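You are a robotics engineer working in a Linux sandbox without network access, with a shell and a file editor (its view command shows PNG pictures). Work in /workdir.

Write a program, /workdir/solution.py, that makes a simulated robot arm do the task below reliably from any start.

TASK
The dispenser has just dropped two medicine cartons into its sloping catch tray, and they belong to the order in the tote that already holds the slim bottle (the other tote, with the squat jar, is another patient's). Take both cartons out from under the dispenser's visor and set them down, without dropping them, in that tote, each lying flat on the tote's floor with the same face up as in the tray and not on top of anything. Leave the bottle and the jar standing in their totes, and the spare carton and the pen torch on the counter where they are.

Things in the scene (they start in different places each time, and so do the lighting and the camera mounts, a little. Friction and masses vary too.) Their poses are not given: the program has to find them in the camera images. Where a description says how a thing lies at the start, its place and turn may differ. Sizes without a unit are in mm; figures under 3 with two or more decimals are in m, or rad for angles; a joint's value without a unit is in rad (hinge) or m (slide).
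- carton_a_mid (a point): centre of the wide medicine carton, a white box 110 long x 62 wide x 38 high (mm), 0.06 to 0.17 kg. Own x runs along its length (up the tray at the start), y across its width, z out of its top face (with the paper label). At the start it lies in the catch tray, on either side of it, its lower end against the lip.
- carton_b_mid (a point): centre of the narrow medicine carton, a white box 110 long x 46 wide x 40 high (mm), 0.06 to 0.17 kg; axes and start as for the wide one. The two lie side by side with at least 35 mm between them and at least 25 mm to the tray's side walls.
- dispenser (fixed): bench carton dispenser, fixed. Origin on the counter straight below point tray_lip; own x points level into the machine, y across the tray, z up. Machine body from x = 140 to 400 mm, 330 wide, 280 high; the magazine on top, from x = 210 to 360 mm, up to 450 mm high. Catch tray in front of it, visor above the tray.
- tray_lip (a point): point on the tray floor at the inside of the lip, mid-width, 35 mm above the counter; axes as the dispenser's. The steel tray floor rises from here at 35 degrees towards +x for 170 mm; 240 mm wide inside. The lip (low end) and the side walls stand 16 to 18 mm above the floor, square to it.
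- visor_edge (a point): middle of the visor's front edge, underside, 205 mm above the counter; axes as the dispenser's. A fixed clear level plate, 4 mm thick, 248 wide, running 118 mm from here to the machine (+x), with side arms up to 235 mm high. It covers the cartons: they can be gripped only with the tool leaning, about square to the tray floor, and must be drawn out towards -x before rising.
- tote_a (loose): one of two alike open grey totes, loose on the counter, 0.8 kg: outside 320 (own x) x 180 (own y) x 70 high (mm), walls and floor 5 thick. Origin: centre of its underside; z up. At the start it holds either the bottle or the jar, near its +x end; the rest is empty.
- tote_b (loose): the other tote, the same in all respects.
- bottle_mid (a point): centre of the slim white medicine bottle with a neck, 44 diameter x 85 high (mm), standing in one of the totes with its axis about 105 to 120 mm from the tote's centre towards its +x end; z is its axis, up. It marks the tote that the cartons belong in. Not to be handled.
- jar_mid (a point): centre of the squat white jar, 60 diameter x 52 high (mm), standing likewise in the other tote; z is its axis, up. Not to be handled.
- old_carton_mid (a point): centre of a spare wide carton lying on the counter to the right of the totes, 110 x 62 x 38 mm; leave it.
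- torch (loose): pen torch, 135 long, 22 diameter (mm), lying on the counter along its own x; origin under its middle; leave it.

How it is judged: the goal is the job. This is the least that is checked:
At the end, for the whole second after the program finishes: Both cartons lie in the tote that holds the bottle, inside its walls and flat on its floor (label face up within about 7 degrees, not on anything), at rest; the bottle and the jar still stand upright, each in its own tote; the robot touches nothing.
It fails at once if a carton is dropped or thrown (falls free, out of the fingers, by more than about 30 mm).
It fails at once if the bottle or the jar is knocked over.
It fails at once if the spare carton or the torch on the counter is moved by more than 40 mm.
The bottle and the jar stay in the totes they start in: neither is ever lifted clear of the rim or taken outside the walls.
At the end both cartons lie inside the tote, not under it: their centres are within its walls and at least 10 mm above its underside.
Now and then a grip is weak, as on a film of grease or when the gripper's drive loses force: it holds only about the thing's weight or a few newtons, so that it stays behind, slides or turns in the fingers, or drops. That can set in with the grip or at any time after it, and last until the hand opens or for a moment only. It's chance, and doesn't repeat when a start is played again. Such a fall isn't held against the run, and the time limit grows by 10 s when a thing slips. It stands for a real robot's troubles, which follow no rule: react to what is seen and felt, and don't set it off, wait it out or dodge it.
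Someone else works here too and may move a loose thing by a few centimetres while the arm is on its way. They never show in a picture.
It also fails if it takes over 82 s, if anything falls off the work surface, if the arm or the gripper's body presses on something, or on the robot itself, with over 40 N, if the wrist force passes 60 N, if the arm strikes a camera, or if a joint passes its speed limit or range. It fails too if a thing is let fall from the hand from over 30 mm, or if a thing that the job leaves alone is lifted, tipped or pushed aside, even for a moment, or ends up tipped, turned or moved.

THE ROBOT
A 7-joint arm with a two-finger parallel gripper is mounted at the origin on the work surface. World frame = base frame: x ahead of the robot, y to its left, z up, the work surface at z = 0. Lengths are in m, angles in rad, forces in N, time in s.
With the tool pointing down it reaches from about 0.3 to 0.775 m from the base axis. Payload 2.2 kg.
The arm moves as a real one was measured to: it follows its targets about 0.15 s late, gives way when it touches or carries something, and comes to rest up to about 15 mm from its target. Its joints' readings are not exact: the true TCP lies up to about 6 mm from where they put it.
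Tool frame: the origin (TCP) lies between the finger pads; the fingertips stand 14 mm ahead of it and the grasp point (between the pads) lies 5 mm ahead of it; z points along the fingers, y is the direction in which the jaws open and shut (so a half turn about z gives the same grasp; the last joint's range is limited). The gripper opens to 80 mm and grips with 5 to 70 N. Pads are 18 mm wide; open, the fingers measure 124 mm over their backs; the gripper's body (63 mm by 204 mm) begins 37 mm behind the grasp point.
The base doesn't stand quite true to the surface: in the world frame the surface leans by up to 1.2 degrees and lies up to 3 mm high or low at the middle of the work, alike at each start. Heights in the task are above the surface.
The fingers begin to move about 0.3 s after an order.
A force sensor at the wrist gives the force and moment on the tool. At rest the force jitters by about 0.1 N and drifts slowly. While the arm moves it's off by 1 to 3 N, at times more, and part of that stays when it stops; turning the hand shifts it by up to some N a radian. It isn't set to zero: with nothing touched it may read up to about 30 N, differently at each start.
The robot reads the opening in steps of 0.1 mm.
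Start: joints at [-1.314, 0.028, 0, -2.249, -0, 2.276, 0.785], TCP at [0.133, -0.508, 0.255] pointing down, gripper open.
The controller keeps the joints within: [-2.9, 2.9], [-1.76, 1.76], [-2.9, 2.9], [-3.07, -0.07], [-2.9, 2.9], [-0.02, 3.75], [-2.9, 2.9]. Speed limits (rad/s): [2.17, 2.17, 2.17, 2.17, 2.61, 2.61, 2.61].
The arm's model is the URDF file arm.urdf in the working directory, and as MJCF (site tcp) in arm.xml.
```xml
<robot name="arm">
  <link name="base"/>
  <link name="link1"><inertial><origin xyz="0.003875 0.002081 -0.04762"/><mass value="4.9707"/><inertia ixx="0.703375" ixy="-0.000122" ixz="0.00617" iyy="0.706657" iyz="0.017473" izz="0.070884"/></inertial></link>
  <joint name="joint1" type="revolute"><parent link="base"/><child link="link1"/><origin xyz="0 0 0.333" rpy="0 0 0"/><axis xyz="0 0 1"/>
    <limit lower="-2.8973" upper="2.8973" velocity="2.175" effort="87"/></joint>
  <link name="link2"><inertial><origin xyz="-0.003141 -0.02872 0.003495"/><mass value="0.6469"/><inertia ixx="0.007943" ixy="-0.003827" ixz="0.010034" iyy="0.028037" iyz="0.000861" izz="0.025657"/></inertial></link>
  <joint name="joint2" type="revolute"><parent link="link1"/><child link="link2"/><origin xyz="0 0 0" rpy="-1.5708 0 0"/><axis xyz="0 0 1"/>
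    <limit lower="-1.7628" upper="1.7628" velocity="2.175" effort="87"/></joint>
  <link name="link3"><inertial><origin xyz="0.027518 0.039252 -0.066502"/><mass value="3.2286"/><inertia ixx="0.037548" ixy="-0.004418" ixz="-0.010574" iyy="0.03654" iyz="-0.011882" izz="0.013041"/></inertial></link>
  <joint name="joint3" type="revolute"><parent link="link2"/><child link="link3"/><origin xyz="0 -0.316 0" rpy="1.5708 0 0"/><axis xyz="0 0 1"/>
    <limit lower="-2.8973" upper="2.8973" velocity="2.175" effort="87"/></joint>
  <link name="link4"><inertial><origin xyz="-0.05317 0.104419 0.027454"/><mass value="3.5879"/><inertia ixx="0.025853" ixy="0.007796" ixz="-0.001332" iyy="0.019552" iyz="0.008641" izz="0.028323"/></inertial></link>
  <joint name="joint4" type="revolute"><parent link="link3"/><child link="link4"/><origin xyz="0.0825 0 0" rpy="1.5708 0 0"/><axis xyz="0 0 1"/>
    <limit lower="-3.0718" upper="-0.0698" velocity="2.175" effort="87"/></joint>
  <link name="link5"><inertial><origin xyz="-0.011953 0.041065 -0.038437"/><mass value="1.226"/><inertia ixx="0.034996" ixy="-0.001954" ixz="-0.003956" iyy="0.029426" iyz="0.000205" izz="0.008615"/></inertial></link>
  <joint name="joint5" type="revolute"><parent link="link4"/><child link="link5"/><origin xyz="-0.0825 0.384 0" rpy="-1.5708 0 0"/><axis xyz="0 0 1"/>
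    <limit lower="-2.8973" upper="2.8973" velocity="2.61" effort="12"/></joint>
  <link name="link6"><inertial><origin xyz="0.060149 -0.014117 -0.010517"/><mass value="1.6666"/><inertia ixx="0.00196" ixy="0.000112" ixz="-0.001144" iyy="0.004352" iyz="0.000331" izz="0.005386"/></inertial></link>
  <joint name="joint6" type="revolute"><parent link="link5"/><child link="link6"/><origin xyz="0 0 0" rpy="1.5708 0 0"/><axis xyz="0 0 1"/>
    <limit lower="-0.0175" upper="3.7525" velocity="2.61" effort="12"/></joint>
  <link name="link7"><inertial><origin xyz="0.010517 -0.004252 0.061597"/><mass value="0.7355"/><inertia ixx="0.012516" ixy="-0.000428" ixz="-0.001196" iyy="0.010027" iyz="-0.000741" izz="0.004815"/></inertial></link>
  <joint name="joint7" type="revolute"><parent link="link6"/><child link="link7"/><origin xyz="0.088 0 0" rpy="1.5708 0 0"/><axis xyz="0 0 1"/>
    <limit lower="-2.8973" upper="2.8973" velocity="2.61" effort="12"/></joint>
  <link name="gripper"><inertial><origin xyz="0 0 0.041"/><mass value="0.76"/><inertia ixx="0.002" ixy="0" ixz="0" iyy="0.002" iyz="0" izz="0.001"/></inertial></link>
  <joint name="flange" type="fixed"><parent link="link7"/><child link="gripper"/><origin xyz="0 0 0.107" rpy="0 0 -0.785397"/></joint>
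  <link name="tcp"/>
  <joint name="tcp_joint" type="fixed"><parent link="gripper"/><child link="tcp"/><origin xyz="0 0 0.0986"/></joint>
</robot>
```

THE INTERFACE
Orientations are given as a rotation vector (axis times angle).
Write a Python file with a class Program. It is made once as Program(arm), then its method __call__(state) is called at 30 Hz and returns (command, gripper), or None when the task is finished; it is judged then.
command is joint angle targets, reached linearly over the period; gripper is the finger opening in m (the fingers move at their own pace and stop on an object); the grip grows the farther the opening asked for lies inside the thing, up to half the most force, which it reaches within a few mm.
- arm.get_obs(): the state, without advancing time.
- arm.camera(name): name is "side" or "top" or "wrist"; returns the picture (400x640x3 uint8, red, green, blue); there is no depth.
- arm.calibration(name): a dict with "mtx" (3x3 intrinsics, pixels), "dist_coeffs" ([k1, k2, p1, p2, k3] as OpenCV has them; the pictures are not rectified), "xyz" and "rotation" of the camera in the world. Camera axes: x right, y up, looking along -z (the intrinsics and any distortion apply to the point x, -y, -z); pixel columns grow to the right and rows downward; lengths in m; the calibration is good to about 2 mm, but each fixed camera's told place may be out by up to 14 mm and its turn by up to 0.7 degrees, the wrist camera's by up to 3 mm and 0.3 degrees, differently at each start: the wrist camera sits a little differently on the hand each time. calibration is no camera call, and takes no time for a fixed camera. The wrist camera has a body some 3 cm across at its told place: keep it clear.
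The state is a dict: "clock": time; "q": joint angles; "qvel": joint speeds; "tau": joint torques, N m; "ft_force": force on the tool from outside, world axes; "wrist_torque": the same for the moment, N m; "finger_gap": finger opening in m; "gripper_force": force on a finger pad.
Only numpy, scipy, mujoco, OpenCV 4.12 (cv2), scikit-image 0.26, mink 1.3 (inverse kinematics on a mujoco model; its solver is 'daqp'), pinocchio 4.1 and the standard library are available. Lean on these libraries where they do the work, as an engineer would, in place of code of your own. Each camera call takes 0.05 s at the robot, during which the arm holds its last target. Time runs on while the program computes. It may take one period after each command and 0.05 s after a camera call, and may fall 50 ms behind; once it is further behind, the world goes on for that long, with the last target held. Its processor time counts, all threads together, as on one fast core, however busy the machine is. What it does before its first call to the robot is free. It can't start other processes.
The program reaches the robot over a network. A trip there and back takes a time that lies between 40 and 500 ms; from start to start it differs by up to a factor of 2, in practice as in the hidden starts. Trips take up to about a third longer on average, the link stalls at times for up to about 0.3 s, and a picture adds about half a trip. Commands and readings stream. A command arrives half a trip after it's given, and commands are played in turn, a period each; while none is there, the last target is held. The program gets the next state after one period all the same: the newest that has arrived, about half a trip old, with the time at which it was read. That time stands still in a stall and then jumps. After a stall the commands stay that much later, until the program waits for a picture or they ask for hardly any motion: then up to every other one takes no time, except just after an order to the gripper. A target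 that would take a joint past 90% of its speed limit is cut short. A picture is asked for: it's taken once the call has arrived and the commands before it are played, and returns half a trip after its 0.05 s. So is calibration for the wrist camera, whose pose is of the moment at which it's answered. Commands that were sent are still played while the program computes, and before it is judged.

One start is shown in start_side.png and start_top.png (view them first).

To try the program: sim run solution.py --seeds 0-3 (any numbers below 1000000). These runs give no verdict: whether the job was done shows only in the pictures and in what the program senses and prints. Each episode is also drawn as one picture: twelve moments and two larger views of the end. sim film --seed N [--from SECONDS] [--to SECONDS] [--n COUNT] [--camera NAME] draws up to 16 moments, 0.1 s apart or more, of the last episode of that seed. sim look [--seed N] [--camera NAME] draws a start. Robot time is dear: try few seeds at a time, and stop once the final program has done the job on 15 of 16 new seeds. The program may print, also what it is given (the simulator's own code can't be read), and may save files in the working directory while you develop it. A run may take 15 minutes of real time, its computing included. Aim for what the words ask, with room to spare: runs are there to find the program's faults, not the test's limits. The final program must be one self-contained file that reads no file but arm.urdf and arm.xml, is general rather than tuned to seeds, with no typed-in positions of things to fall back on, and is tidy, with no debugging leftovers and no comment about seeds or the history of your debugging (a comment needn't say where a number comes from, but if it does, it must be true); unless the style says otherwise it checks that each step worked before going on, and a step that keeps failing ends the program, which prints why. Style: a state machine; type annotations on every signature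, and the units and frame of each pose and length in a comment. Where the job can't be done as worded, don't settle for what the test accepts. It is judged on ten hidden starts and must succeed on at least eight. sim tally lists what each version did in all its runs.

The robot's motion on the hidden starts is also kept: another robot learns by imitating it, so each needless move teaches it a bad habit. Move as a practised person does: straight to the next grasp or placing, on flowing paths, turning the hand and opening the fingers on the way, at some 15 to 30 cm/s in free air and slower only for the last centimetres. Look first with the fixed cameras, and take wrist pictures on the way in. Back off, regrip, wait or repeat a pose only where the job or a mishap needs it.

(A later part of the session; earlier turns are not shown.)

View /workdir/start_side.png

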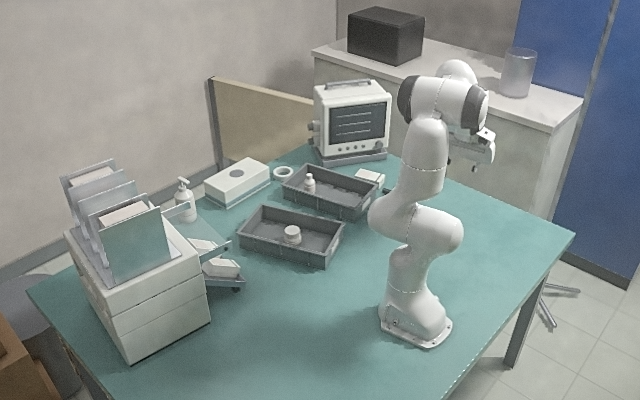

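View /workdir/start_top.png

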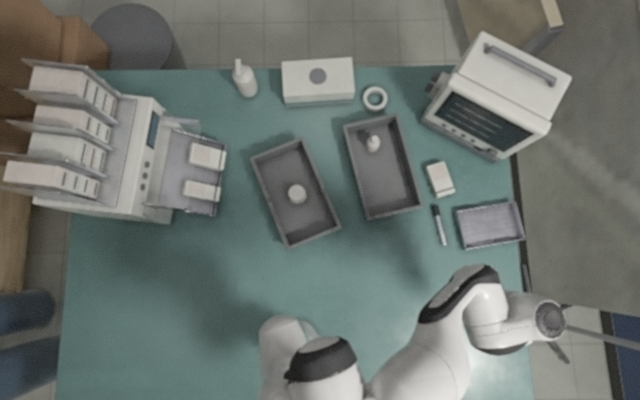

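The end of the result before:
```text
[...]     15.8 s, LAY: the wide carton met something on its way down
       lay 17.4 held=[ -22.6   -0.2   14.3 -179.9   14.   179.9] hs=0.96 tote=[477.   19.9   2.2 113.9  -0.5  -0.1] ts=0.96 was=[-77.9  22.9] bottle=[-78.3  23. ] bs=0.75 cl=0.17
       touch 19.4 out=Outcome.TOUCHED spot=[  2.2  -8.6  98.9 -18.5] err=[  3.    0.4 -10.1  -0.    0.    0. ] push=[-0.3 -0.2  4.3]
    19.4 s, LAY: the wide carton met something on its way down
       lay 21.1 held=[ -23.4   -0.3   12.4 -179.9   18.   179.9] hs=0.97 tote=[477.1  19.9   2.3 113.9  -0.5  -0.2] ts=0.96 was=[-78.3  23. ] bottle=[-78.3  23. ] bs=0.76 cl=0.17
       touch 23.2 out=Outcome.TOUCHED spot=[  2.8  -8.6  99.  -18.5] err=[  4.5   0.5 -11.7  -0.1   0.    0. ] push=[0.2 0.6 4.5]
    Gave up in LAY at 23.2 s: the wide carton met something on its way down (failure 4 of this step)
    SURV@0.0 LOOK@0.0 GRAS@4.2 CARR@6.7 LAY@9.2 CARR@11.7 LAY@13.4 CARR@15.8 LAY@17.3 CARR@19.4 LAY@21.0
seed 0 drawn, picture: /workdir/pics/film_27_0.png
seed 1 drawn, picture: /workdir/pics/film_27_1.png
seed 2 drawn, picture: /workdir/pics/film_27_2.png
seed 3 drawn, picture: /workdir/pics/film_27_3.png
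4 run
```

```bash
cd /workdir; sed -i 's/s=fit.support, gap/sup=fit.support, gap/' src/e_prog.py; cat >> dev/lib.py <<'E'
def load(f):
    out=[];h=open(f,'rb')
    while 1:
        try:out.append(pickle.load(h))
        except Exception:return out
def runs(): return sorted(glob.glob('/workdir/data/run_*.pkl'))
K=Kinematics()
def wview(p):
    _,n,im,st,step,k=p;tool=K.tool(st['q']+JOINT_OFFSETS);v=View(im,k['cal'],tool@k['mount'])
    for b in finger_bodies(st['finger_gap']):v.hide(transform(tool,b))
    return v,tool
E
cat > dev/z.py <<'E'
from lib import *
o=[]
for f in runs():
    L=load(f);print(f)
    S=[l for l in L if l[0]=='st']
    i=[j for j,l in enumerate(S) if l[2]=='CARRY'][0]
    print([(round(l[1]['finger_gap']*1000,1),round(l[1]['gripper_force'])) for l in S[i-16:i+10]+S[i+10:i+200:10]])
    for p in [l for l in L if l[0]=='pic' and l[4]=='LAY'][:3]:
        v,tool=wview(p);c=p[5]['cartons'][0];h=find_held_carton(v,tool,c['size'],c['in_hand']);v.hide(transform(h.pose,box_corners(-c['size']/2,c['size']/2)))
        im=big(p[2],1);draw(im,v,carton_edges(c['size']),h.pose,(255,0,0));t=find_tote(v,p[5]['tote'],8);draw(im,v,TOTE_EDGES,t.pose);o.append(im)
cv2.imwrite('pics/z.png',tile(o,3))
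E
python3 dev/z.py
```

View /workdir/pics/z.png

```text
/workdir/data/run_1799226975326628864.pkl
[(80.0, 0), (80.0, 0), (80.0, 0), (80.0, 0), (80.0, 0), (80.0, 0), (80.0, 0), (80.0, 0), (79.3, 0), (77.3, 0), (74.6, 0), (70.7, 0), (68.4, 0), (65.1, 0), (61.8, 10), (61.7, 35), (61.7, 35), (61.7, 35), (61.7, 35), (61.7, 35), (61.7, 35), (61.7, 35), (61.7, 35), (61.7, 35), (61.7, 35), (61.7, 35), (61.7, 35), (61.7, 35), (61.7, 35), (61.7, 35), (61.7, 35), (61.7, 35), (61.7, 35), (61.7, 35), (61.7, 35), (61.7, 35), (61.7, 35), (61.7, 35), (61.7, 35), (61.7, 35), (64.5, 0)]
/workdir/data/run_1799226975328114195.pkl
[(80.0, 0), (80.0, 0), (80.0, 0), (80.0, 0), (80.0, 0), (80.0, 0), (80.0, 0), (80.0, 0), (79.3, 0), (77.8, 0), (74.6, 0), (71.6, 0), (68.4, 0), (65.1, 0), (61.8, 11), (61.7, 35), (61.7, 35), (61.7, 35), (61.7, 35), (61.7, 35), (61.7, 35), (61.7, 35), (61.7, 35), (61.7, 35), (61.7, 35), (61.7, 35), (61.7, 35), (61.7, 35), (61.7, 35), (61.7, 35), (61.7, 35), (61.7, 35), (61.7, 35), (61.7, 35), (61.7, 35), (61.7, 35), (61.7, 35), (61.7, 35), (61.7, 35), (61.7, 35), (61.7, 35), (61.7, 35), (61.7, 35), (61.7, 35), (61.7, 35)]
/workdir/data/run_1799226975362831270.pkl
[(80.0, 0), (80.0, 0), (80.0, 0), (80.0, 0), (80.0, 0), (80.0, 0), (80.0, 0), (80.0, 0), (79.3, 0), (76.6, 0), (74.6, 0), (70.7, 0), (68.4, 0), (65.1, 0), (61.8, 11), (61.6, 35), (61.6, 35), (61.6, 35), (61.6, 35), (61.6, 35), (61.6, 35), (61.6, 35), (61.6, 35), (61.6, 35), (61.6, 35), (61.6, 35), (61.6, 35), (61.6, 35), (61.6, 35), (61.6, 35), (61.6, 35), (61.6, 35), (61.6, 35), (61.6, 35), (61.6, 35), (61.6, 35), (61.6, 35), (61.6, 35), (61.6, 35), (61.6, 35), (61.6, 35), (61.6, 35), (61.6, 35), (61.6, 35), (61.6, 35)]
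/workdir/data/run_1799226975425225685.pkl
[(80.0, 0), (80.0, 0), (80.0, 0), (80.0, 0), (80.0, 0), (80.0, 0), (80.0, 0), (80.0, 0), (79.3, 0), (77.3, 0), (74.6, 0), (71.6, 0), (68.4, 0), (65.9, 0), (61.8, 16), (61.7, 35), (61.7, 35), (61.7, 35), (61.7, 35), (61.7, 35), (61.7, 35), (61.7, 35), (61.7, 35), (61.7, 35), (61.7, 35), (61.7, 35), (61.7, 35), (61.7, 35), (61.7, 35), (61.7, 35), (61.7, 35), (61.7, 35), (61.7, 35), (61.7, 35), (61.7, 35), (61.7, 35), (61.7, 35), (61.7, 35), (61.7, 35), (61.7, 35), (61.7, 35), (61.7, 35), (61.7, 35), (69.2, 0)]
```

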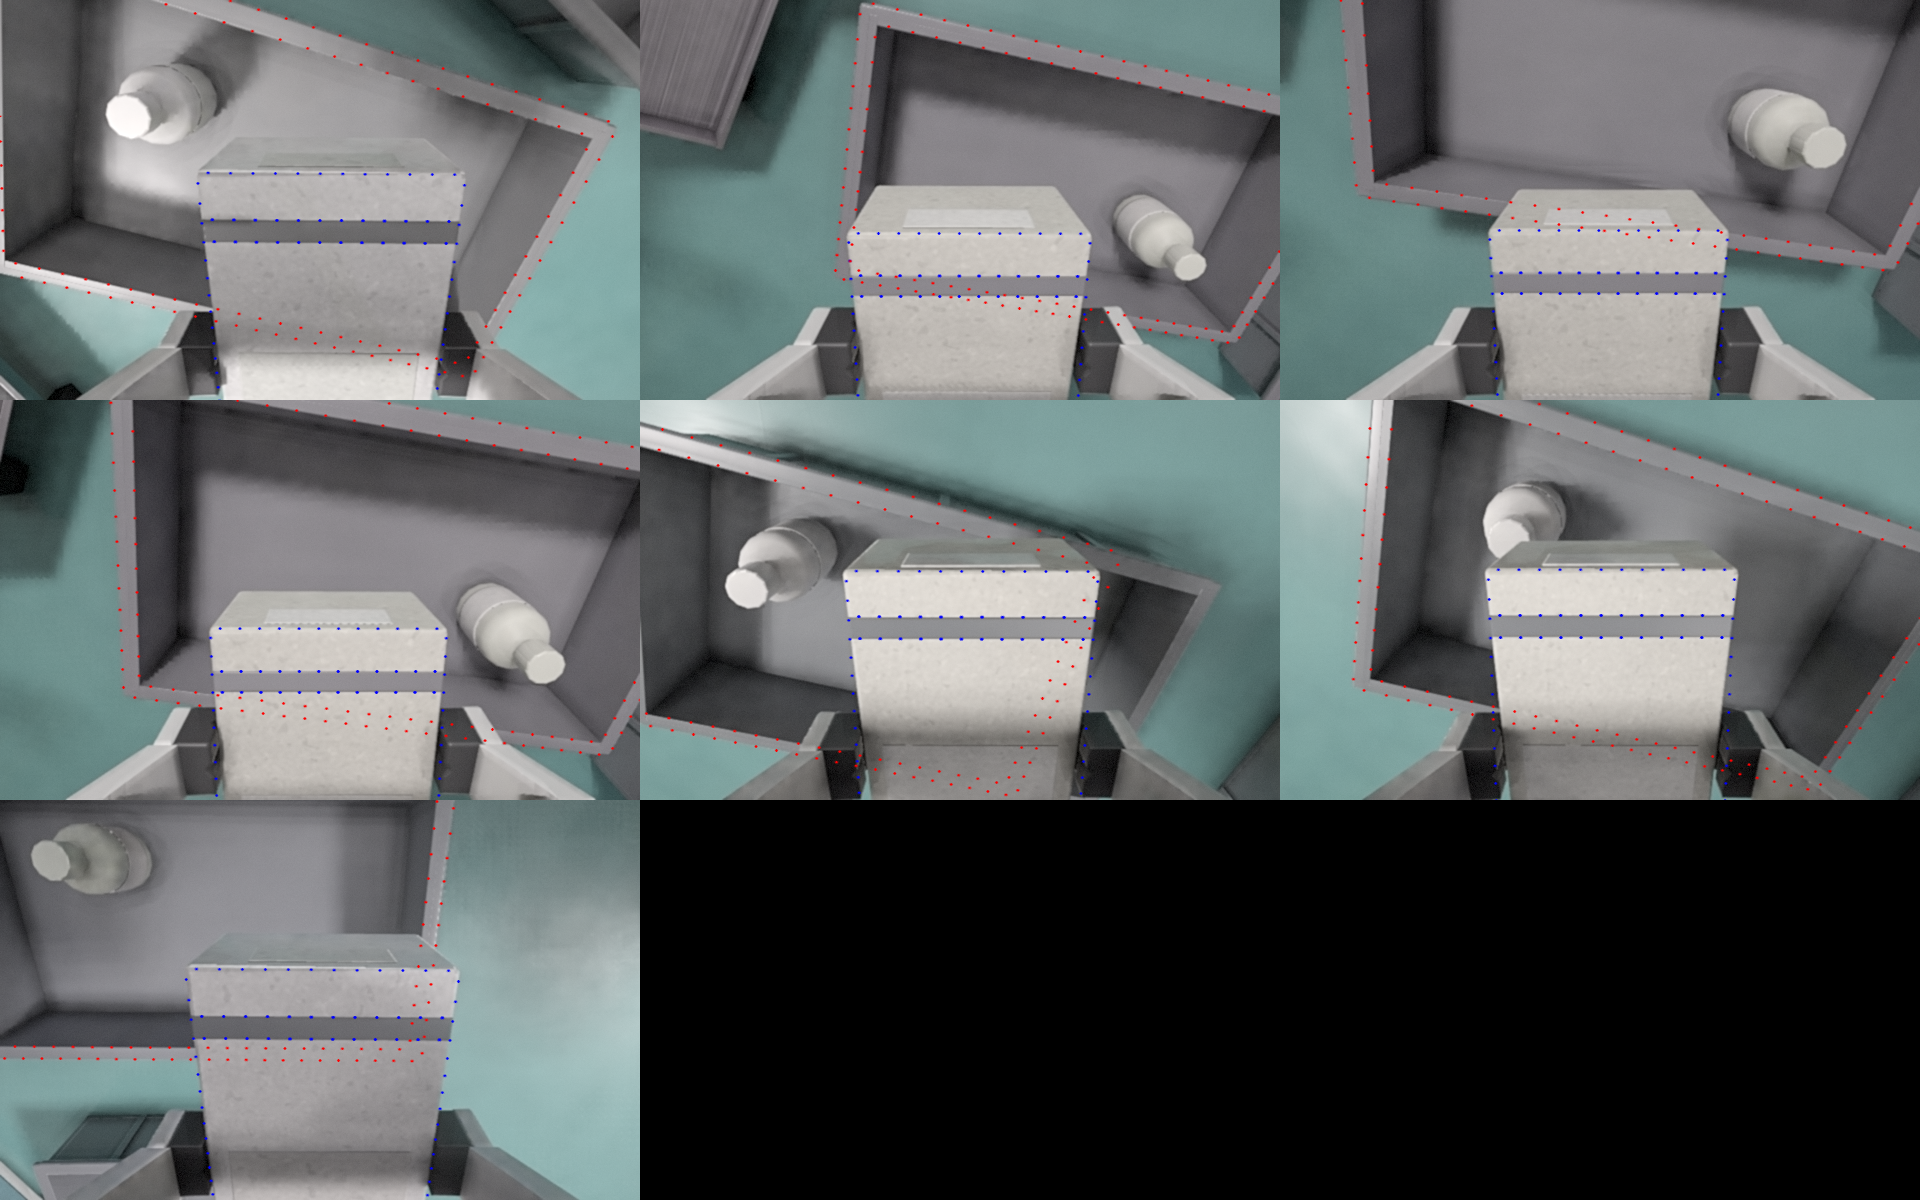

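```bash
cd /workdir; python3 - <<'E'
s=open('src/b_vision.py').read()
s=s.replace('''    support: float  # share of the model's visible edge points that were found in the picture
''','''    support: float  # share of the model's visible edge points that were found in the picture
    evidence: float  # edge points found less those missed, as a share of all, hidden ones included
''')
s=s.replace('''    seen = view.sees(pixels)
    return (found * seen).sum(-1) / np.maximum(seen.sum(-1), 0.3 * len(edges.cue))''','''    return ((found - 0.2) * view.sees(pixels)).mean(-1)''').replace("how well (up to 1) the edges","how well the edges")
s=s.replace("    shift, support = np.zeros(6), 0.0  # shift is in units of spread","    shift = np.zeros(6)  # in units of spread")
s=s.replace('''        hit = (trust > 0.25) & (np.abs(miss - jacobian @ change) < 1.2)
        support = hit.sum() / max(seen.sum(), 0.25 * len(seen))
    return Fit(guess @ pose(*np.split(shift * scale, 2)), float(support))
''','''    left_over = np.abs(miss - jacobian @ change)
    found = (trust > 0.25) & (left_over < 1.3)
    return Fit(guess @ pose(*np.split(shift * scale, 2)), float(found.sum() / max(seen.sum(), 0.25 * len(seen))),
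               float((found * (2 - 0.5 * left_over) - seen).mean()))


def best_of(fits: Iterable[Fit]) -> Fit:
    return max(fits, key=lambda fit: fit.evidence)
''')
s=s.replace("the best supported comes first","the best comes first").replace("-fit.support","-fit.evidence").replace("sum(fit.support for fit in fits) - clash","sum(fit.evidence for fit in fits) - clash")
s=s.replace("return max((fit_pose(view, TOTE_EDGES, fit.pose, spread, (4, 3, 2)) for fit in fits), key=lambda fit: fit.support)","return best_of(fit_pose(view, TOTE_EDGES, fit.pose, spread, (4, 3, 2)) for fit in fits)")
a=s.index("def carton_edges");b=s.index("def pad_edges")
s=s[:a]+'''def carton_edges(size: Array, eye: Array | None = None) -> Edges:
    """The edges of a carton's faces that are seen from eye (m, its own frame); by default the top
    face. The stripe on that face is the surest mark, and counts double."""
    half = size / 2
    eye = np.array([0, 0, 1.0]) if eye is None else eye
    segments: list[Segment] = []
    for axis in range(3):
        a, b = (axis + 1) % 3, (axis + 2) % 3
        for side_a, side_b in product((-1, 1), repeat=2):
            if side_a * eye[a] > half[a] + 0.004 or side_b * eye[b] > half[b] + 0.004:
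                ends = np.array([half, half])
                ends[:, a] *= side_a
                ends[:, b] *= side_b
                ends[0, axis] *= -1
                segments.append((ends[0], ends[1], Cue.EITHER))
    if eye[2] > half[2]:
        _, y, z = half
        segments += 2 * [((STRIPE_X[0], -y, z), (STRIPE_X[0], y, z), Cue.DARKER),
                         ((STRIPE_X[1], y, z), (STRIPE_X[1], -y, z), Cue.DARKER)]
    return edges_of(segments, 0.005)


def vessel_edges(shape: Sequence[tuple[float, float]], eye: Array) -> Edges:
    """The outline of the bottle's or the jar's body as seen from eye (m, in a frame at its base),
    and of its top, which is always bright and counts double."""
    turn = np.linspace(0, 2 * np.pi, 18, endpoint=False)
    rings = np.array([np.c_[r * np.cos(turn), r * np.sin(turn), np.full(len(turn), z)] for z, r in shape])
    body = rings[:2].reshape(-1, 3)
    on_floor = (body - eye)[:, :2] / (eye[2] - body[:, 2:])
    hull = cv2.convexHull(on_floor.astype(np.float32), clockwise=False, returnPoints=False).ravel()
    return edges_of(loop(body[hull], Cue.DARKER) + 2 * loop(rings[-1], Cue.DARKER), 0.006)


'''+s[b:]
s=s.replace("x, y = grid(span(room[0], 0.005), span(room[1], 0.005))","x, y = grid(span(room[0], 0.0035), span(room[1], 0.0035))").replace("Fit(candidates[len(candidates) // 2], 0.0)","Fit(candidates[len(candidates) // 2], 0.0, 0.0)")
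a=s.index("    x, z, pitch = grid(")
s=s[:a]+'''    x, z, pitch = grid(span(0.016, 0.002), np.arange(-0.004, 0.013, 0.004), span(0.8, 0.08))
    slips = tool @ pose(np.c_[x, 0 * x, z], np.c_[0 * x, pitch, 0 * x]) @ expected
    spread = (0.003, 0.001, 0.003, 0.01, 0.06, 0.015)
    starts = [tool @ expected, *(fit.pose for fit in promising_fits(view, carton_edges(size), slips, 5, spread))]
    return best_of(fit_pose(view, carton_edges(size, view.eye(start)), start, spread, (10, 8, 5, 3, 2))
                   for start in starts)


'''
open('src/b_vision.py','w').write(s)
s=open('src/a_base.py').read().replace("Generator, Sequence","Generator, Iterable, Sequence");open('src/a_base.py','w').write(s)
E
cat > dev/t_lay.py <<'E'
from lib import *
o=[]
for f in runs()[int(sys.argv[1]):]:
    L=load(f);print(f)
    for p in [l for l in L if l[0]=='pic' and l[4] in('LAY','RELEASE')]:
        v,tool=wview(p);c=[c for c in p[5]['cartons'] if c['spot'] is None][0]
        if c['in_hand'] is not None:exp=c['in_hand']
        h=find_held_carton(v,tool,c['size'],exp);print(p[4],p6(inv(tool)@h.pose),round(h.support,2),round(h.evidence,2),end=' ');v.hide(transform(h.pose,box_corners(-c['size']/2,c['size']/2)))
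        im=big(p[2],1);draw(im,v,carton_edges(c['size'],v.eye(h.pose)),h.pose,(255,0,0))
        if p[4]=='LAY':
            t=find_tote(v,p[5]['tote'],8);draw(im,v,TOTE_EDGES,t.pose);b,cl=find_vessel(v,t.pose,BOTTLE_SHAPE,5,p[5]['bottle']);draw(im,v,vessel_edges(BOTTLE_SHAPE,v.eye(b.pose)),b.pose,(0,255,0))
            print(p6(t.pose),round(t.support,2),p6(inv(t.pose)@b.pose)[:2],(p[5]['bottle']*1000).round(),round(b.support,2),round(cl,2),end='')
        print();o.append(im)
cv2.imwrite('pics/z.png',tile(o[:12],3))
E
export OMP_NUM_THREADS=1; python3 dev/t_lay.py 0; sed -i "s/f=locate(w,pad_edges.*/print()/" dev/t_top.py; python3 dev/t_top.py
```

```bash
cd /workdir; OMP_NUM_THREADS=1 python3 dev/t_lay.py 0 >/dev/null
```

View /workdir/pics/z.png

```text
/workdir/data/run_1799226975326628864.pkl
LAY [  -0.2    0.3   20.  -179.8    0.5 -179.4] 0.91 0.44 [488.6 -15.3   1.7  26.   -0.    0.2] 0.96 [ 81.8 -31.3] [ 86. -31.] 0.57 0.09
RELEASE [  -0.4    0.    22.9 -179.8    4.4  179.9] 0.89 0.49 
/workdir/data/run_1799226975328114195.pkl
LAY [ -19.9   -0.4   22.8 -179.7    0.7  179.7] 0.91 0.46 [477.5  20.1   2.3 113.8  -0.5  -0.2] 0.95 [-78.4  23. ] [-78.  20.] 0.82 0.18
LAY [ -20.7   -0.3   21.7 -180.     3.8  179.9] 0.88 0.42 [476.5  19.6   1.9 113.8  -0.5  -0.1] 0.98 [-78.2  22.8] [-78.  23.] 0.82 0.12
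LAY [ -24.7   -0.4    6.3 -179.6   26.6  179.7] 0.96 0.51 [477.1  19.9   2.2 113.9  -0.5  -0.1] 0.96 [-78.3  22.9] [-78.  23.] 0.82 0.17
LAY [ -21.7   -0.3   20.7 -179.9    7.1  179.8] 0.88 0.44 [477.1  19.9   2.3 113.9  -0.5  -0.2] 0.96 [-78.3  23. ] [-78.  23.] 0.81 0.17
/workdir/data/run_1799226975362831270.pkl
LAY [  -1.7   -0.1   24.4  179.8    0.4 -179.6] 0.83 0.41 [420.8  74.6   4.8 117.5  -0.2   0.1] 0.88 [ 84.4 -31.4] [ 90. -34.] 0.6 0.18
LAY [  -2.3    0.1   24.6  179.6    2.1 -179.2] 0.86 0.44 [420.9  73.8   3.1 117.5  -0.8  -0. ] 0.99 [ 86.5 -31.4] [ 90. -34.] 0.82 0.12
/workdir/data/run_1799226975425225685.pkl
LAY [   0.1    0.2   19.7 -179.6    0.4 -180. ] 0.9 0.42 [ 467.5 -223.4    1.4  154.9   -0.1   -0.1] 0.92 [-61.3  43.4] [-64.  44.] 0.75 0.11
RELEASE [  -0.     0.2   19.9 -179.5    1.8 -179.8] 0.94 0.51 
0.13 0.2 [1.0, 0.98] 1.0 [479.7 396.   98.2] [[(0.92, 0.16), (0.56, 0.1)], [(0.54, 0.12), (0.97, 0.24)]] [-64.2  44.2] 
0.13 0.2 [0.99, 1.0] 0.98 [593.5 264.1  66. ] [[(0.89, 0.17), (0.82, 0.1)], [(0.47, 0.17), (0.97, 0.31)]] [ 86. -31.] 
0.13 0.22 [0.99, 0.9] 0.98 [459.9 343.1  50. ] [[(0.56, 0.15), (0.86, 0.25)], [(0.83, 0.2), (0.66, 0.12)]] [ 90.1 -34. ] 
0.13 0.2 [0.99, 0.98] 0.86 [479.4 260.4  93. ] [[(0.86, 0.12), (0.52, 0.08)], [(0.53, 0.1), (0.93, 0.21)]] [-78.4  19.5] 
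0.13 0.22 [0.99, 0.87] 1.0 [454.4 244.9  41.2] [[(0.53, 0.14), (0.9, 0.24)], [(0.92, 0.18), (0.44, 0.09)]] [-25.6 -12.6] 
0.13 0.21 [0.99, 0.98] 1.0 [512.2 288.7  77.6] [[(1.0, 0.22), (0.61, 0.14)], [(0.6, 0.11), (0.95, 0.2)]] [-113.2  -16.5] 
0.13 0.22 [0.99, 1.0] 1.0 [519.4 205.4  71.6] [[(0.67, 0.11), (1.0, 0.19)], [(0.97, 0.15), (0.55, 0.07)]] [-44.5 -11.9] 
0.13 0.21 [1.0, 0.94] 1.0 [415.8 254.   62.3] [[(0.65, 0.21), (0.94, 0.32)], [(0.89, 0.17), (0.74, 0.1)]] [79.  26.2] 
0.14 0.22 [1.0, 0.99] 0.99 [543.3 203.5  58.1] [[(0.5, 0.1), (1.0, 0.22)], [(0.86, 0.23), (0.56, 0.07)]] [114.9  45.7] 
0.13 0.22 [1.0, 0.99] 0.97 [449.1 299.7  65.6] [[(1.0, 0.16), (0.6, 0.08)], [(0.57, 0.11), (0.99, 0.24)]] [-69.   -8.6] 
0.13 0.22 [0.99, 1.0] 0.97 [480.4 283.6  72.7] [[(0.69, 0.19), (1.0, 0.29)], [(1.0, 0.16), (0.57, 0.08)]] [33.6 -4.9] 
0.14 0.22 [1.0, 0.98] 1.0 [510.  273.3  57.8] [[(0.9, 0.17), (0.83, 0.09)], [(0.56, 0.14), (0.87, 0.23)]] [98.8 -0.7]
```

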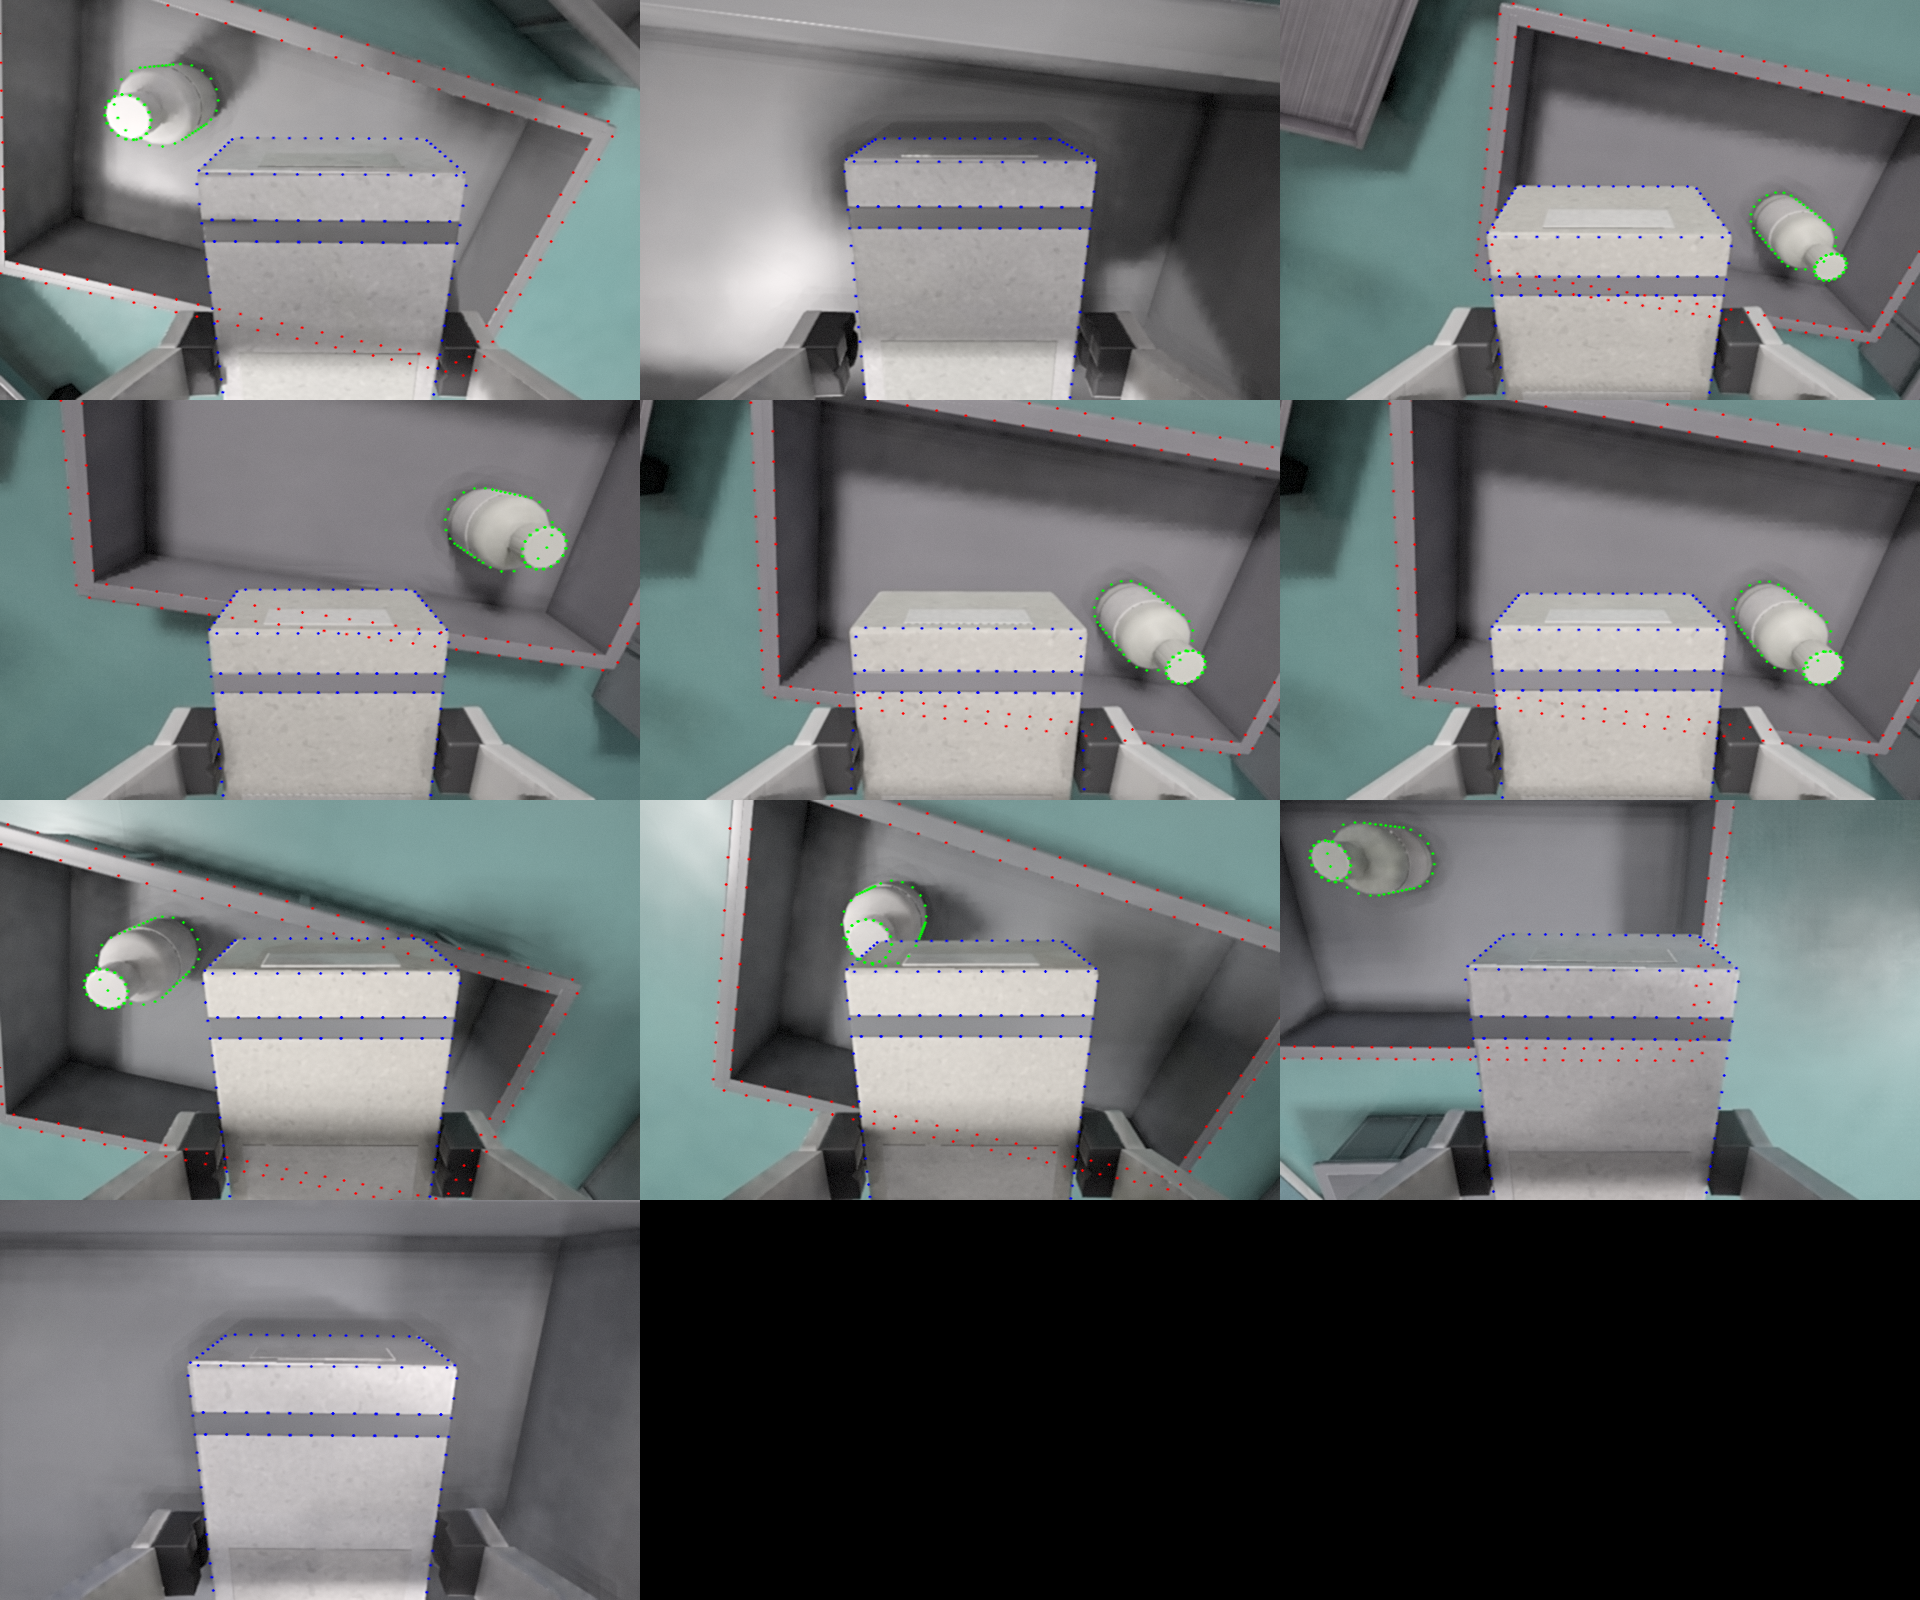

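```bash
cd /workdir; cat > dev/z.py <<'E'
from lib import *
for f in runs():
    L=load(f);p=[l for l in L if l[0]=='pic' and l[4]=='LOOK_IN_TRAY'][0];v,tool=wview(p);D=find_tray(v,p[5]['disp']).pose
    F=find_cartons_in_tray(v,D,(WIDE_SIZE,NARROW_SIZE));S=[l for l in L if l[0]=='st'];i=[j for j,l in enumerate(S) if l[2]=='CARRY'][0]
    print('grip',p6(inv(K.tool(S[i][1]['q']+JOINT_OFFSETS))@F[0].pose),p6(inv(K.tool(S[i][3]))@F[0].pose),p6(inv(D@TRAY)@F[0].pose),p6(p[5]['mount'])[:3])
    for sz,g in zip((WIDE_SIZE,NARROW_SIZE),F):
        e=edges_of(loop(rectangle(sz/2,sz[2]/2),Cue.EITHER),.003);h=fit_pose(v,e,g.pose,(.004,.004,.004,.003,.003,.02),(3,2,2))
        x=np.arange(-.06,.06,.0001);P=np.stack(np.broadcast_arrays(x[:,None],np.linspace(-.012,.012,13),sz[2]/2),-1);pr=sample(v.light,v.project(transform(h.pose,P))).mean(1);d=np.gradient(cv2.GaussianBlur(pr[None],(0,0),3)[0])
        w=lambda a,b,s:round(1000*x[(x>a)&(x<b)][(s*d)[(x>a)&(x<b)].argmax()],2)
        print('  ',p6(inv(g.pose)@h.pose),w(-.058,-.052,1),w(-.047,-.04,-1),w(-.041,-.034,1),w(-.006,.001,-1),w(-.006,.001,1),w(.052,.058,-1))
E
python3 dev/z.py
```

```text
grip [   0.5   -0.1   19.  -180.     0.1 -180. ] [   0.1   -0.1   19.9 -180.    -0.   179.8] [55.4 59.1 19.9  0.3 -0.   0.1] [ 81.5  -2.3 -77.7]
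   [ 0.1  0.  -0.   0.1  0.   0. ] -55.1 -43.4 -37.9 -3.7 -1.9 55.3
   [ 0.4 -0.1 -0.4  0.  -0.1  0. ] -55.2 -43.5 -38.0 -3.8 -2.0 55.4
grip [ -17.7    0.2   19.2 -180.     0.1 -179.9] [-17.9  -0.1  19.8 180.   -0.  180. ] [54.4 53.8 20.7  0.3  0.6  0.2] [ 79.1  -2.3 -76.7]
   [-0.1  0.   0.   0.3  0.2  0.1] -54.6 -43.4 -37.6 -4.7 -2.8 54.7
   [ 1.  -0.3 -1.   0.1 -0.1  0. ] -55.3 -44.0 -38.3 -4.3 -2.3 55.4
grip [  -0.1    0.4   19.7 -180.     0.1 -179.7] [  0.    0.   19.9 180.   -0.  179.9] [ 54.5 -53.8  21.2  -0.4   0.5  -0.3] [ 80.9  -3.2 -77.2]
   [-0.4  0.1  0.1 -0.2  0.2 -0.1] -54.7 -43.1 -37.4 -4.7 -2.8 53.9
   [ 0.6  0.5 -1.4 -0.2 -0.1 -0.1] -55.4 -43.5 -37.6 -3.3 -1.4 57.9
grip [   0.2    0.2   19.4  179.9    0.1 -179.9] [  -0.     0.1   20.1  179.9   -0.  -180. ] [55.9 56.4 17.1  0.6 -0.   0. ] [ 80.4   0.1 -77.3]
   [ 0.1  0.1 -0.1  0.3  0.   0. ] -55.0 -43.6 -37.8 -3.7 -1.9 55.0
   [ 0.1 -0.1 -0.2 -0.2 -0.1 -0. ] -55.1 -43.4 -37.7 -4.0 -2.3 55.0
```

```bash
cd /workdir; python3 - <<'E'
s=open('src/a_base.py').read()
s=s.replace("TRAY_WALL = 0.004","TRAY_WALL = 0.005").replace("(-0.0434, -0.0376)","(-0.0435, -0.0377)");open('src/a_base.py','w').write(s)
s=open('src/b_vision.py').read()
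s=s.replace("(0.004, 0.004, 0.003, 0.006, 0.006, 0.05), 5)","(0.004, 0.004, 0.0003, 0.003, 0.003, 0.05), 5)")
s=s.replace("  # edge points found less those missed, as a share of all, hidden ones included","  # edge points found less those missed; hidden ones count for nothing").replace("left_over) - seen).mean()","left_over) - seen).sum()").replace("fit in fits) - clash","fit in fits) - 1000 * clash")
s=s.replace("x, y = grid(span(room[0], 0.0035), span(room[1], 0.0035))","step = 0.006 if near is None else 0.0035\n    x, y = grid(span(room[0], step), span(room[1], step))")
open('src/b_vision.py','w').write(s)
s=open('src/e_prog.py').read()
s=s.replace('''        if carton.pose is None:
            dispenser = find_tray(view, self.dispenser)
            if dispenser.support < GOOD_FIT:
                return self.retry("can't see the tray", Step.LOOK_IN_TRAY)
            self.dispenser = dispenser.pose
''','''        dispenser = find_tray(view, self.dispenser)
        if dispenser.support < GOOD_FIT:
            return self.retry("can't see the tray", Step.LOOK_IN_TRAY)
        self.dispenser = dispenser.pose
''').replace("0.6 * (inv(tray)","0.5 * (inv(tray)")
s=s.replace('''        if fits[0].support < GOOD_FIT:''','''        self.note("tray", d=p6(self.dispenser), ds=dispenser.support, c=[p6(inv(self.dispenser @ TRAY) @ f.pose)[:4] for f in fits], cs=[round(f.support,2) for f in fits])
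        if fits[0].support < GOOD_FIT:''')
s=s.replace("mean(1) / 0.3, 0)","mean(1) / 0.45, 0)")
s=s.replace('''    def carton_lost(''','''    def resistance(self) -> float:
        """The push (N) against the hand's motion; from other sides it counts for a third."""
        heading = (self.kinematics.tool(self.servo.wanted[-1]) - self.kinematics.tool(self.servo.wanted[-10]))[:3, 3]
        push = self.push()
        return max(-push @ heading / (np.linalg.norm(heading) + 1e-5), np.linalg.norm(push) / 3)

    def carton_lost(''').replace("if np.linalg.norm(self.push()) > limit():","if self.resistance() > limit():")
s=s.replace('''limit: Callable[[], float] = lambda: BUMP_FORCE) -> Doing:''','''limit: Callable[[], float] = lambda: BUMP_FORCE,
             opening_on_arrival: float | None = None) -> Doing:''')
s=s.replace('''            if tick >= len(path) and np.abs(self.state["qvel"]).max() < 0.025:
                break
''','''            if opening_on_arrival is not None and tick == len(path) - 5:  # the fingers are slow to start
                self.opening = opening_on_arrival
            if tick >= len(path) and np.abs(self.state["qvel"]).max() < 0.025:
                break
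''')
s=s.replace('''        grip = tool_on_carton(carton.size, self.best_spot(GRIP_OFFSETS, WRIST_RANGE)[3])''','''        carton.goal = self.best_spot(GRIP_OFFSETS, WRIST_RANGE)
        grip = tool_on_carton(carton.size, carton.goal[3])''')
s=s.replace('''        outcome = yield from self.move(Waypoint(tool @ pose((0, 0, -0.04)), 0.2), Waypoint(tool, 0.08))
        if outcome is not Outcome.ARRIVED:
''','''        outcome = yield from self.move(Waypoint(tool @ pose((0, 0, -0.04)), 0.2), Waypoint(tool, 0.08),
                                       limit=lambda: 0.6 * BUMP_FORCE, opening_on_arrival=carton.size[1] - 0.03)
        if outcome is not Outcome.ARRIVED:
            self.opening = min(carton.size[1] + 0.02, MAX_OPENING)
''')
s=s.replace('''        offset = inv(carton.in_hand)[0, 3]
        goal = self.lying_at(self.best_spot([offset], WRIST_RANGE)) @ tool_on_carton(carton.size, offset)
''','''        goal = self.lying_at(carton.goal) @ tool_on_carton(carton.size, carton.goal[3])
''')
s=s.replace('''    spot: Array | None = None ''','''    goal: Array | None = None  # the spot in the tote that it is meant for
    spot: Array | None = None ''')
s=s.replace("        spot = self.best_spot([inv(carton.in_hand)[0, 3]], self.q[6])","        spot = carton.goal = self.best_spot([inv(carton.in_hand)[0, 3]], self.q[6])").replace("        self.goal = tool\n","")
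open('src/e_prog.py','w').write(s)
E
export OMP_NUM_THREADS=1; python3 dev/z.py | grep grip;python3 dev/t_lay.py 0;  sim run dev/rec.py --seeds 0-3
```

```text
grip [  -0.3    0.7   21.1 -179.9    0.1 -179.8] [  -0.8    0.7   22.  -179.9    0.   180. ] [54.9 60.2 19.3  0.2 -0.1  0.1] [ 81.5  -2.3 -77.7]
grip [ -19.6    1.6   22.7 -179.7    0.7  179.7] [ -19.8    1.3   23.4 -179.7    0.6  179.7] [54.8 55.1 19.2  0.1 -0.   0. ] [ 79.1  -2.3 -76.7]
grip [  -1.8   -1.2   23.6  179.6    0.6 -179.4] [  -1.7   -1.6   23.8  179.6    0.4 -179.7] [ 54.8 -55.4  19.1  -0.1   0.   -0.1] [ 80.9  -3.2 -77.2]
grip [   0.2    0.1   19.3 -180.     0.  -179.9] [  -0.    -0.    20.   180.    -0.1 -180. ] [54.6 56.4 19.   0.5 -0.   0. ] [ 80.4   0.1 -77.3]
/workdir/data/run_1799226975326628864.pkl
LAY [  -0.2    0.3   20.1 -179.8    0.2 -179.5] 0.87 56.33 [488.6 -15.3   1.7  26.   -0.    0.2] 0.96 [ 81.8 -31.3] [ 86. -31.] 0.57 0.09
RELEASE [  -0.4    0.1   23.1 -179.8    4.1  179.9] 0.9 72.9 
/workdir/data/run_1799226975328114195.pkl
LAY [ -19.9   -0.4   23.1 -179.7    0.4  179.7] 0.91 66.32 [477.5  20.1   2.3 113.8  -0.5  -0.2] 0.95 [-78.4  23. ] [-78.  20.] 0.82 0.18
LAY [ -20.7   -0.3   21.8 -180.     3.6  180. ] 0.88 60.01 [476.5  19.6   1.9 113.8  -0.5  -0.1] 0.98 [-78.2  22.8] [-78.  23.] 0.82 0.12
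LAY [ -24.3   -0.2    5.6 -179.6   26.6  179.8] 0.94 68.96 [477.1  19.9   2.2 113.9  -0.5  -0.1] 0.96 [-78.3  22.9] [-78.  23.] 0.82 0.17
LAY [ -23.8   -0.6    5.8 -179.5   26.4  179.9] 0.95 69.09 [477.1  19.9   2.3 113.9  -0.5  -0.2] 0.96 [-78.3  23. ] [-78.  23.] 0.81 0.17
/workdir/data/run_1799226975362831270.pkl
LAY [  -1.7   -0.1   24.5  179.8    0.3 -179.6] 0.84 59.99 [420.8  74.6   4.8 117.5  -0.2   0.1] 0.88 [ 84.4 -31.4] [ 90. -34.] 0.6 0.18
LAY [  -5.2   -0.7   12.4 -179.9   17.2  179.9] 0.91 69.64 [420.9  73.8   3.1 117.5  -0.8  -0. ] 0.99 [ 86.5 -31.3] [ 90. -34.] 0.71 0.12
/workdir/data/run_1799226975425225685.pkl
LAY [   0.1    0.2   20.  -179.6    0.1 -180. ] 0.84 53.26 [ 467.5 -223.4    1.4  154.9   -0.1   -0.1] 0.92 [-61.3  43.4] [-64.  44.] 0.75 0.11
RELEASE [  -0.1    0.3   20.  -179.5    1.7 -179.7] 0.92 67.64 
seed 0: ran (30.21 s, 0.89 s of it while the program computed)
  peaks (forces smoothed over 0.04 s; joint_speed as a share of its limit): {'wrist_N': 7.56, 'joint_speed': 0.53}
  printed:
    run_1799227122802531787.pkl
       tray 4.9 d=[448.  344.2   6.8  51.5  -0.3   0. ] ds=0.98 c=[array([ 54.7, -55.3,  19.1,  -0.1]), array([54.8, 68.2, 19.8,  0.8])] cs=[0.84, 0.85]
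       lay 10.5 held=[   0.3   -0.2   20.5  179.9    0.1 -179.9] hs=0.88 tote=[420.8  74.4   4.7 117.4  -0.3   0.1] ts=0.89 was=[ 89.5 -34.2] bottle=[ 84.7 -31.3] bs=0.64 cl=0.18
       touch 13.1 out=Outcome.TOUCHED spot=[-84.2  -0.7  93.6   0.3] err=[ 1.1  1.3  2.4 -0.   0.2 -0.1] push=[-1.  -0.6  6. ]
       release 13.9 lying=[-85.9  -2.4  20.9  93.6   0.8  -0.2] sup=0.89 gap=0.07
       tray 17.3 d=[448.1 344.5   6.7  51.2  -0.5   0. ] ds=1.0 c=[array([55. , 61.6, 19.8,  0.4])] cs=[0.97]
       lay 23.3 held=[  -1.1   -0.    19.2 -179.6   -0.3 -179.7] hs=0.95 tote=[421.5  74.5   2.8 117.3  -0.7  -0.2] ts=1.0 was=[ 84.7 -31.3] bottle=[ 86.8 -31.9] bs=0.79 cl=0.23
       touch 26.0 out=Outcome.TOUCHED spot=[17.1 23.3  5.6 -1.2] err=[ 0.9 -0.3  1.7  0.   0.1  0.1] push=[-1.4  0.2  7.3]
       release 27.2 lying=[15.7 21.7 23.8  5.8  0.7 -0.1] sup=0.9 gap=0.05
    Both cartons lie in the bottle's tote after 28.7 s.
    SURV@0.0 LOOK@0.0 GRAS@4.7 CARR@7.0 LAY@10.3 RELE@13.1 LOOK@13.8 GRAS@17.1 CARR@19.4 LAY@22.9 RELE@26.0 LEAV@26.9 DONE@28.7
seed 1: ran (12.17 s, 0.65 s of it while the program computed)
  peaks (forces smoothed over 0.04 s; joint_speed as a share of its limit): {'wrist_N': 1.98, 'joint_speed': 0.23}
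  printed:
    run_1799227122797845484.pkl
       tray 5.2 d=[489.2 384.2   7.3  99.4  -0.3   0.1] ds=0.99 c=[array([54.5, 57.9, 19.1,  0. ]), array([ 54.8, -54.7,  20.1,  -0. ])] cs=[0.81, 0.93]
       lay 10.7 held=[  -3.2    0.     7.4 -179.6   16.7  179.7] hs=0.92 tote=[ 467.5 -222.9    0.9  154.9   -0.1   -0.1] ts=0.86 was=[-64.4  44.4] bottle=[-61.8  44. ] bs=0.79 cl=0.11
    Gave up in LAY at 10.7 s: the arm can't put its tool at [ 0.4 -0.2  0.2] m
    SURV@0.0 LOOK@0.0 GRAS@5.0 CARR@7.3 LAY@10.5
seed 2: ran (26.43 s, 0.85 s of it while the program computed)
  peaks (forces smoothed over 0.04 s; joint_speed as a share of its limit): {'wrist_N': 10.24, 'joint_speed': 0.52}
  printed:
    run_1799227122804050588.pkl
       tray 4.7 d=[580.3 263.    4.7  67.2   0.   -0. ] ds=0.99 c=[array([54.9, 60. , 19.3,  0.2]), array([ 55., -60.,  20.,   0.])] cs=[0.98, 1.0]
       lay 9.5 held=[   0.7   -0.1   17.9 -179.5    0.3  180. ] hs=0.85 tote=[488.4 -15.2   1.4  25.8  -0.5   0.6] ts=0.88 was=[ 85.5 -31.1] bottle=[ 83.2 -30.4] bs=0.67 cl=0.16
       touch 12.0 out=Outcome.TOUCHED spot=[-85.5  -0.2  91.1   0.8] err=[ 0.8 -0.8  0.1  0.   0.   0.1] push=[-0.5 -0.2  5.2]
       release 12.9 lying=[-84.   -1.3  24.   91.3   0.1  -0. ] sup=0.94 gap=0.07
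       tray 15.5 d=[580.1 262.6   4.9  67.3   0.   -0.1] ds=0.96 c=[array([ 54.9, -59.5,  20.2,  -0.3])] cs=[1.0]
       lay 20.5 held=[  -0.7    0.1   17.9  179.8    0.9 -179.5] hs=0.89 tote=[488.9 -14.7   2.   25.6  -0.3   0.6] ts=0.87 was=[ 83.2 -30.4] bottle=[ 81.9 -30.1] bs=0.64 cl=0.11
       touch 22.8 out=Outcome.TOUCHED spot=[  3.3   9.2 107.1  -0.4] err=[ 0.6 -0.7  1.1  0.1 -0.   0.1] push=[-1.3  0.6  5.2]
       release 23.7 lying=[  4.6   8.4  23.6 107.1   0.6   0.1] sup=0.94 gap=0.05
    Both cartons lie in the bottle's tote after 25.0 s.
    SURV@0.0 LOOK@0.0 GRAS@4.5 CARR@6.9 LAY@9.3 RELE@12.0 LOOK@12.7 GRAS@15.3 CARR@17.7 LAY@20.2 RELE@22.8 LEAV@23.5 DONE@25.0
seed 3: ran (15.88 s, 0.61 s of it while the program computed)
  peaks (forces smoothed over 0.04 s; joint_speed as a share of its limit): {'wrist_N': 7.91, 'joint_speed': 0.54}
  printed:
    run_1799227122768316203.pkl
       tray 4.3 d=[481.1 273.2   5.7  94.5  -0.3  -0.1] ds=1.0 c=[array([54.8, 55.3, 19.2,  0. ]), array([ 54.9, -53.7,  19.8,   0. ])] cs=[0.84, 0.99]
       lay 9.3 held=[ -17.9   -0.2   19.3 -180.     0.1  179.9] hs=0.94 tote=[477.5  20.    1.7 113.8  -0.3  -0.1] ts=0.92 was=[-78.9  19.2] bottle=[-78.9  23.2] bs=0.82 cl=0.18
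       touch 12.1 out=Outcome.TOUCHED spot=[  2.2  -8.7  99.3 -17.9] err=[ 1.1  0.9 -0.4 -0.   0.2 -0.1] push=[-0.8 -0.7  5.2]
       release 12.9 lying=[ 1.8 -9.  28.9 99.3 -5.3 -0.3] sup=0.71 gap=0.07
    12.9 s, RELEASE: the wide carton doesn't lie flat
    Gave up in SEARCH at 14.3 s: lost
    SURV@0.0 LOOK@0.0 GRAS@4.2 CARR@6.5 LAY@9.1 RELE@12.1 SEAR@12.8
seed 0 drawn, picture: /workdir/pics/film_31_0.png
seed 1 drawn, picture: /workdir/pics/film_31_1.png
seed 2 drawn, picture: /workdir/pics/film_31_2.png
seed 3 drawn, picture: /workdir/pics/film_31_3.png
4 run
```

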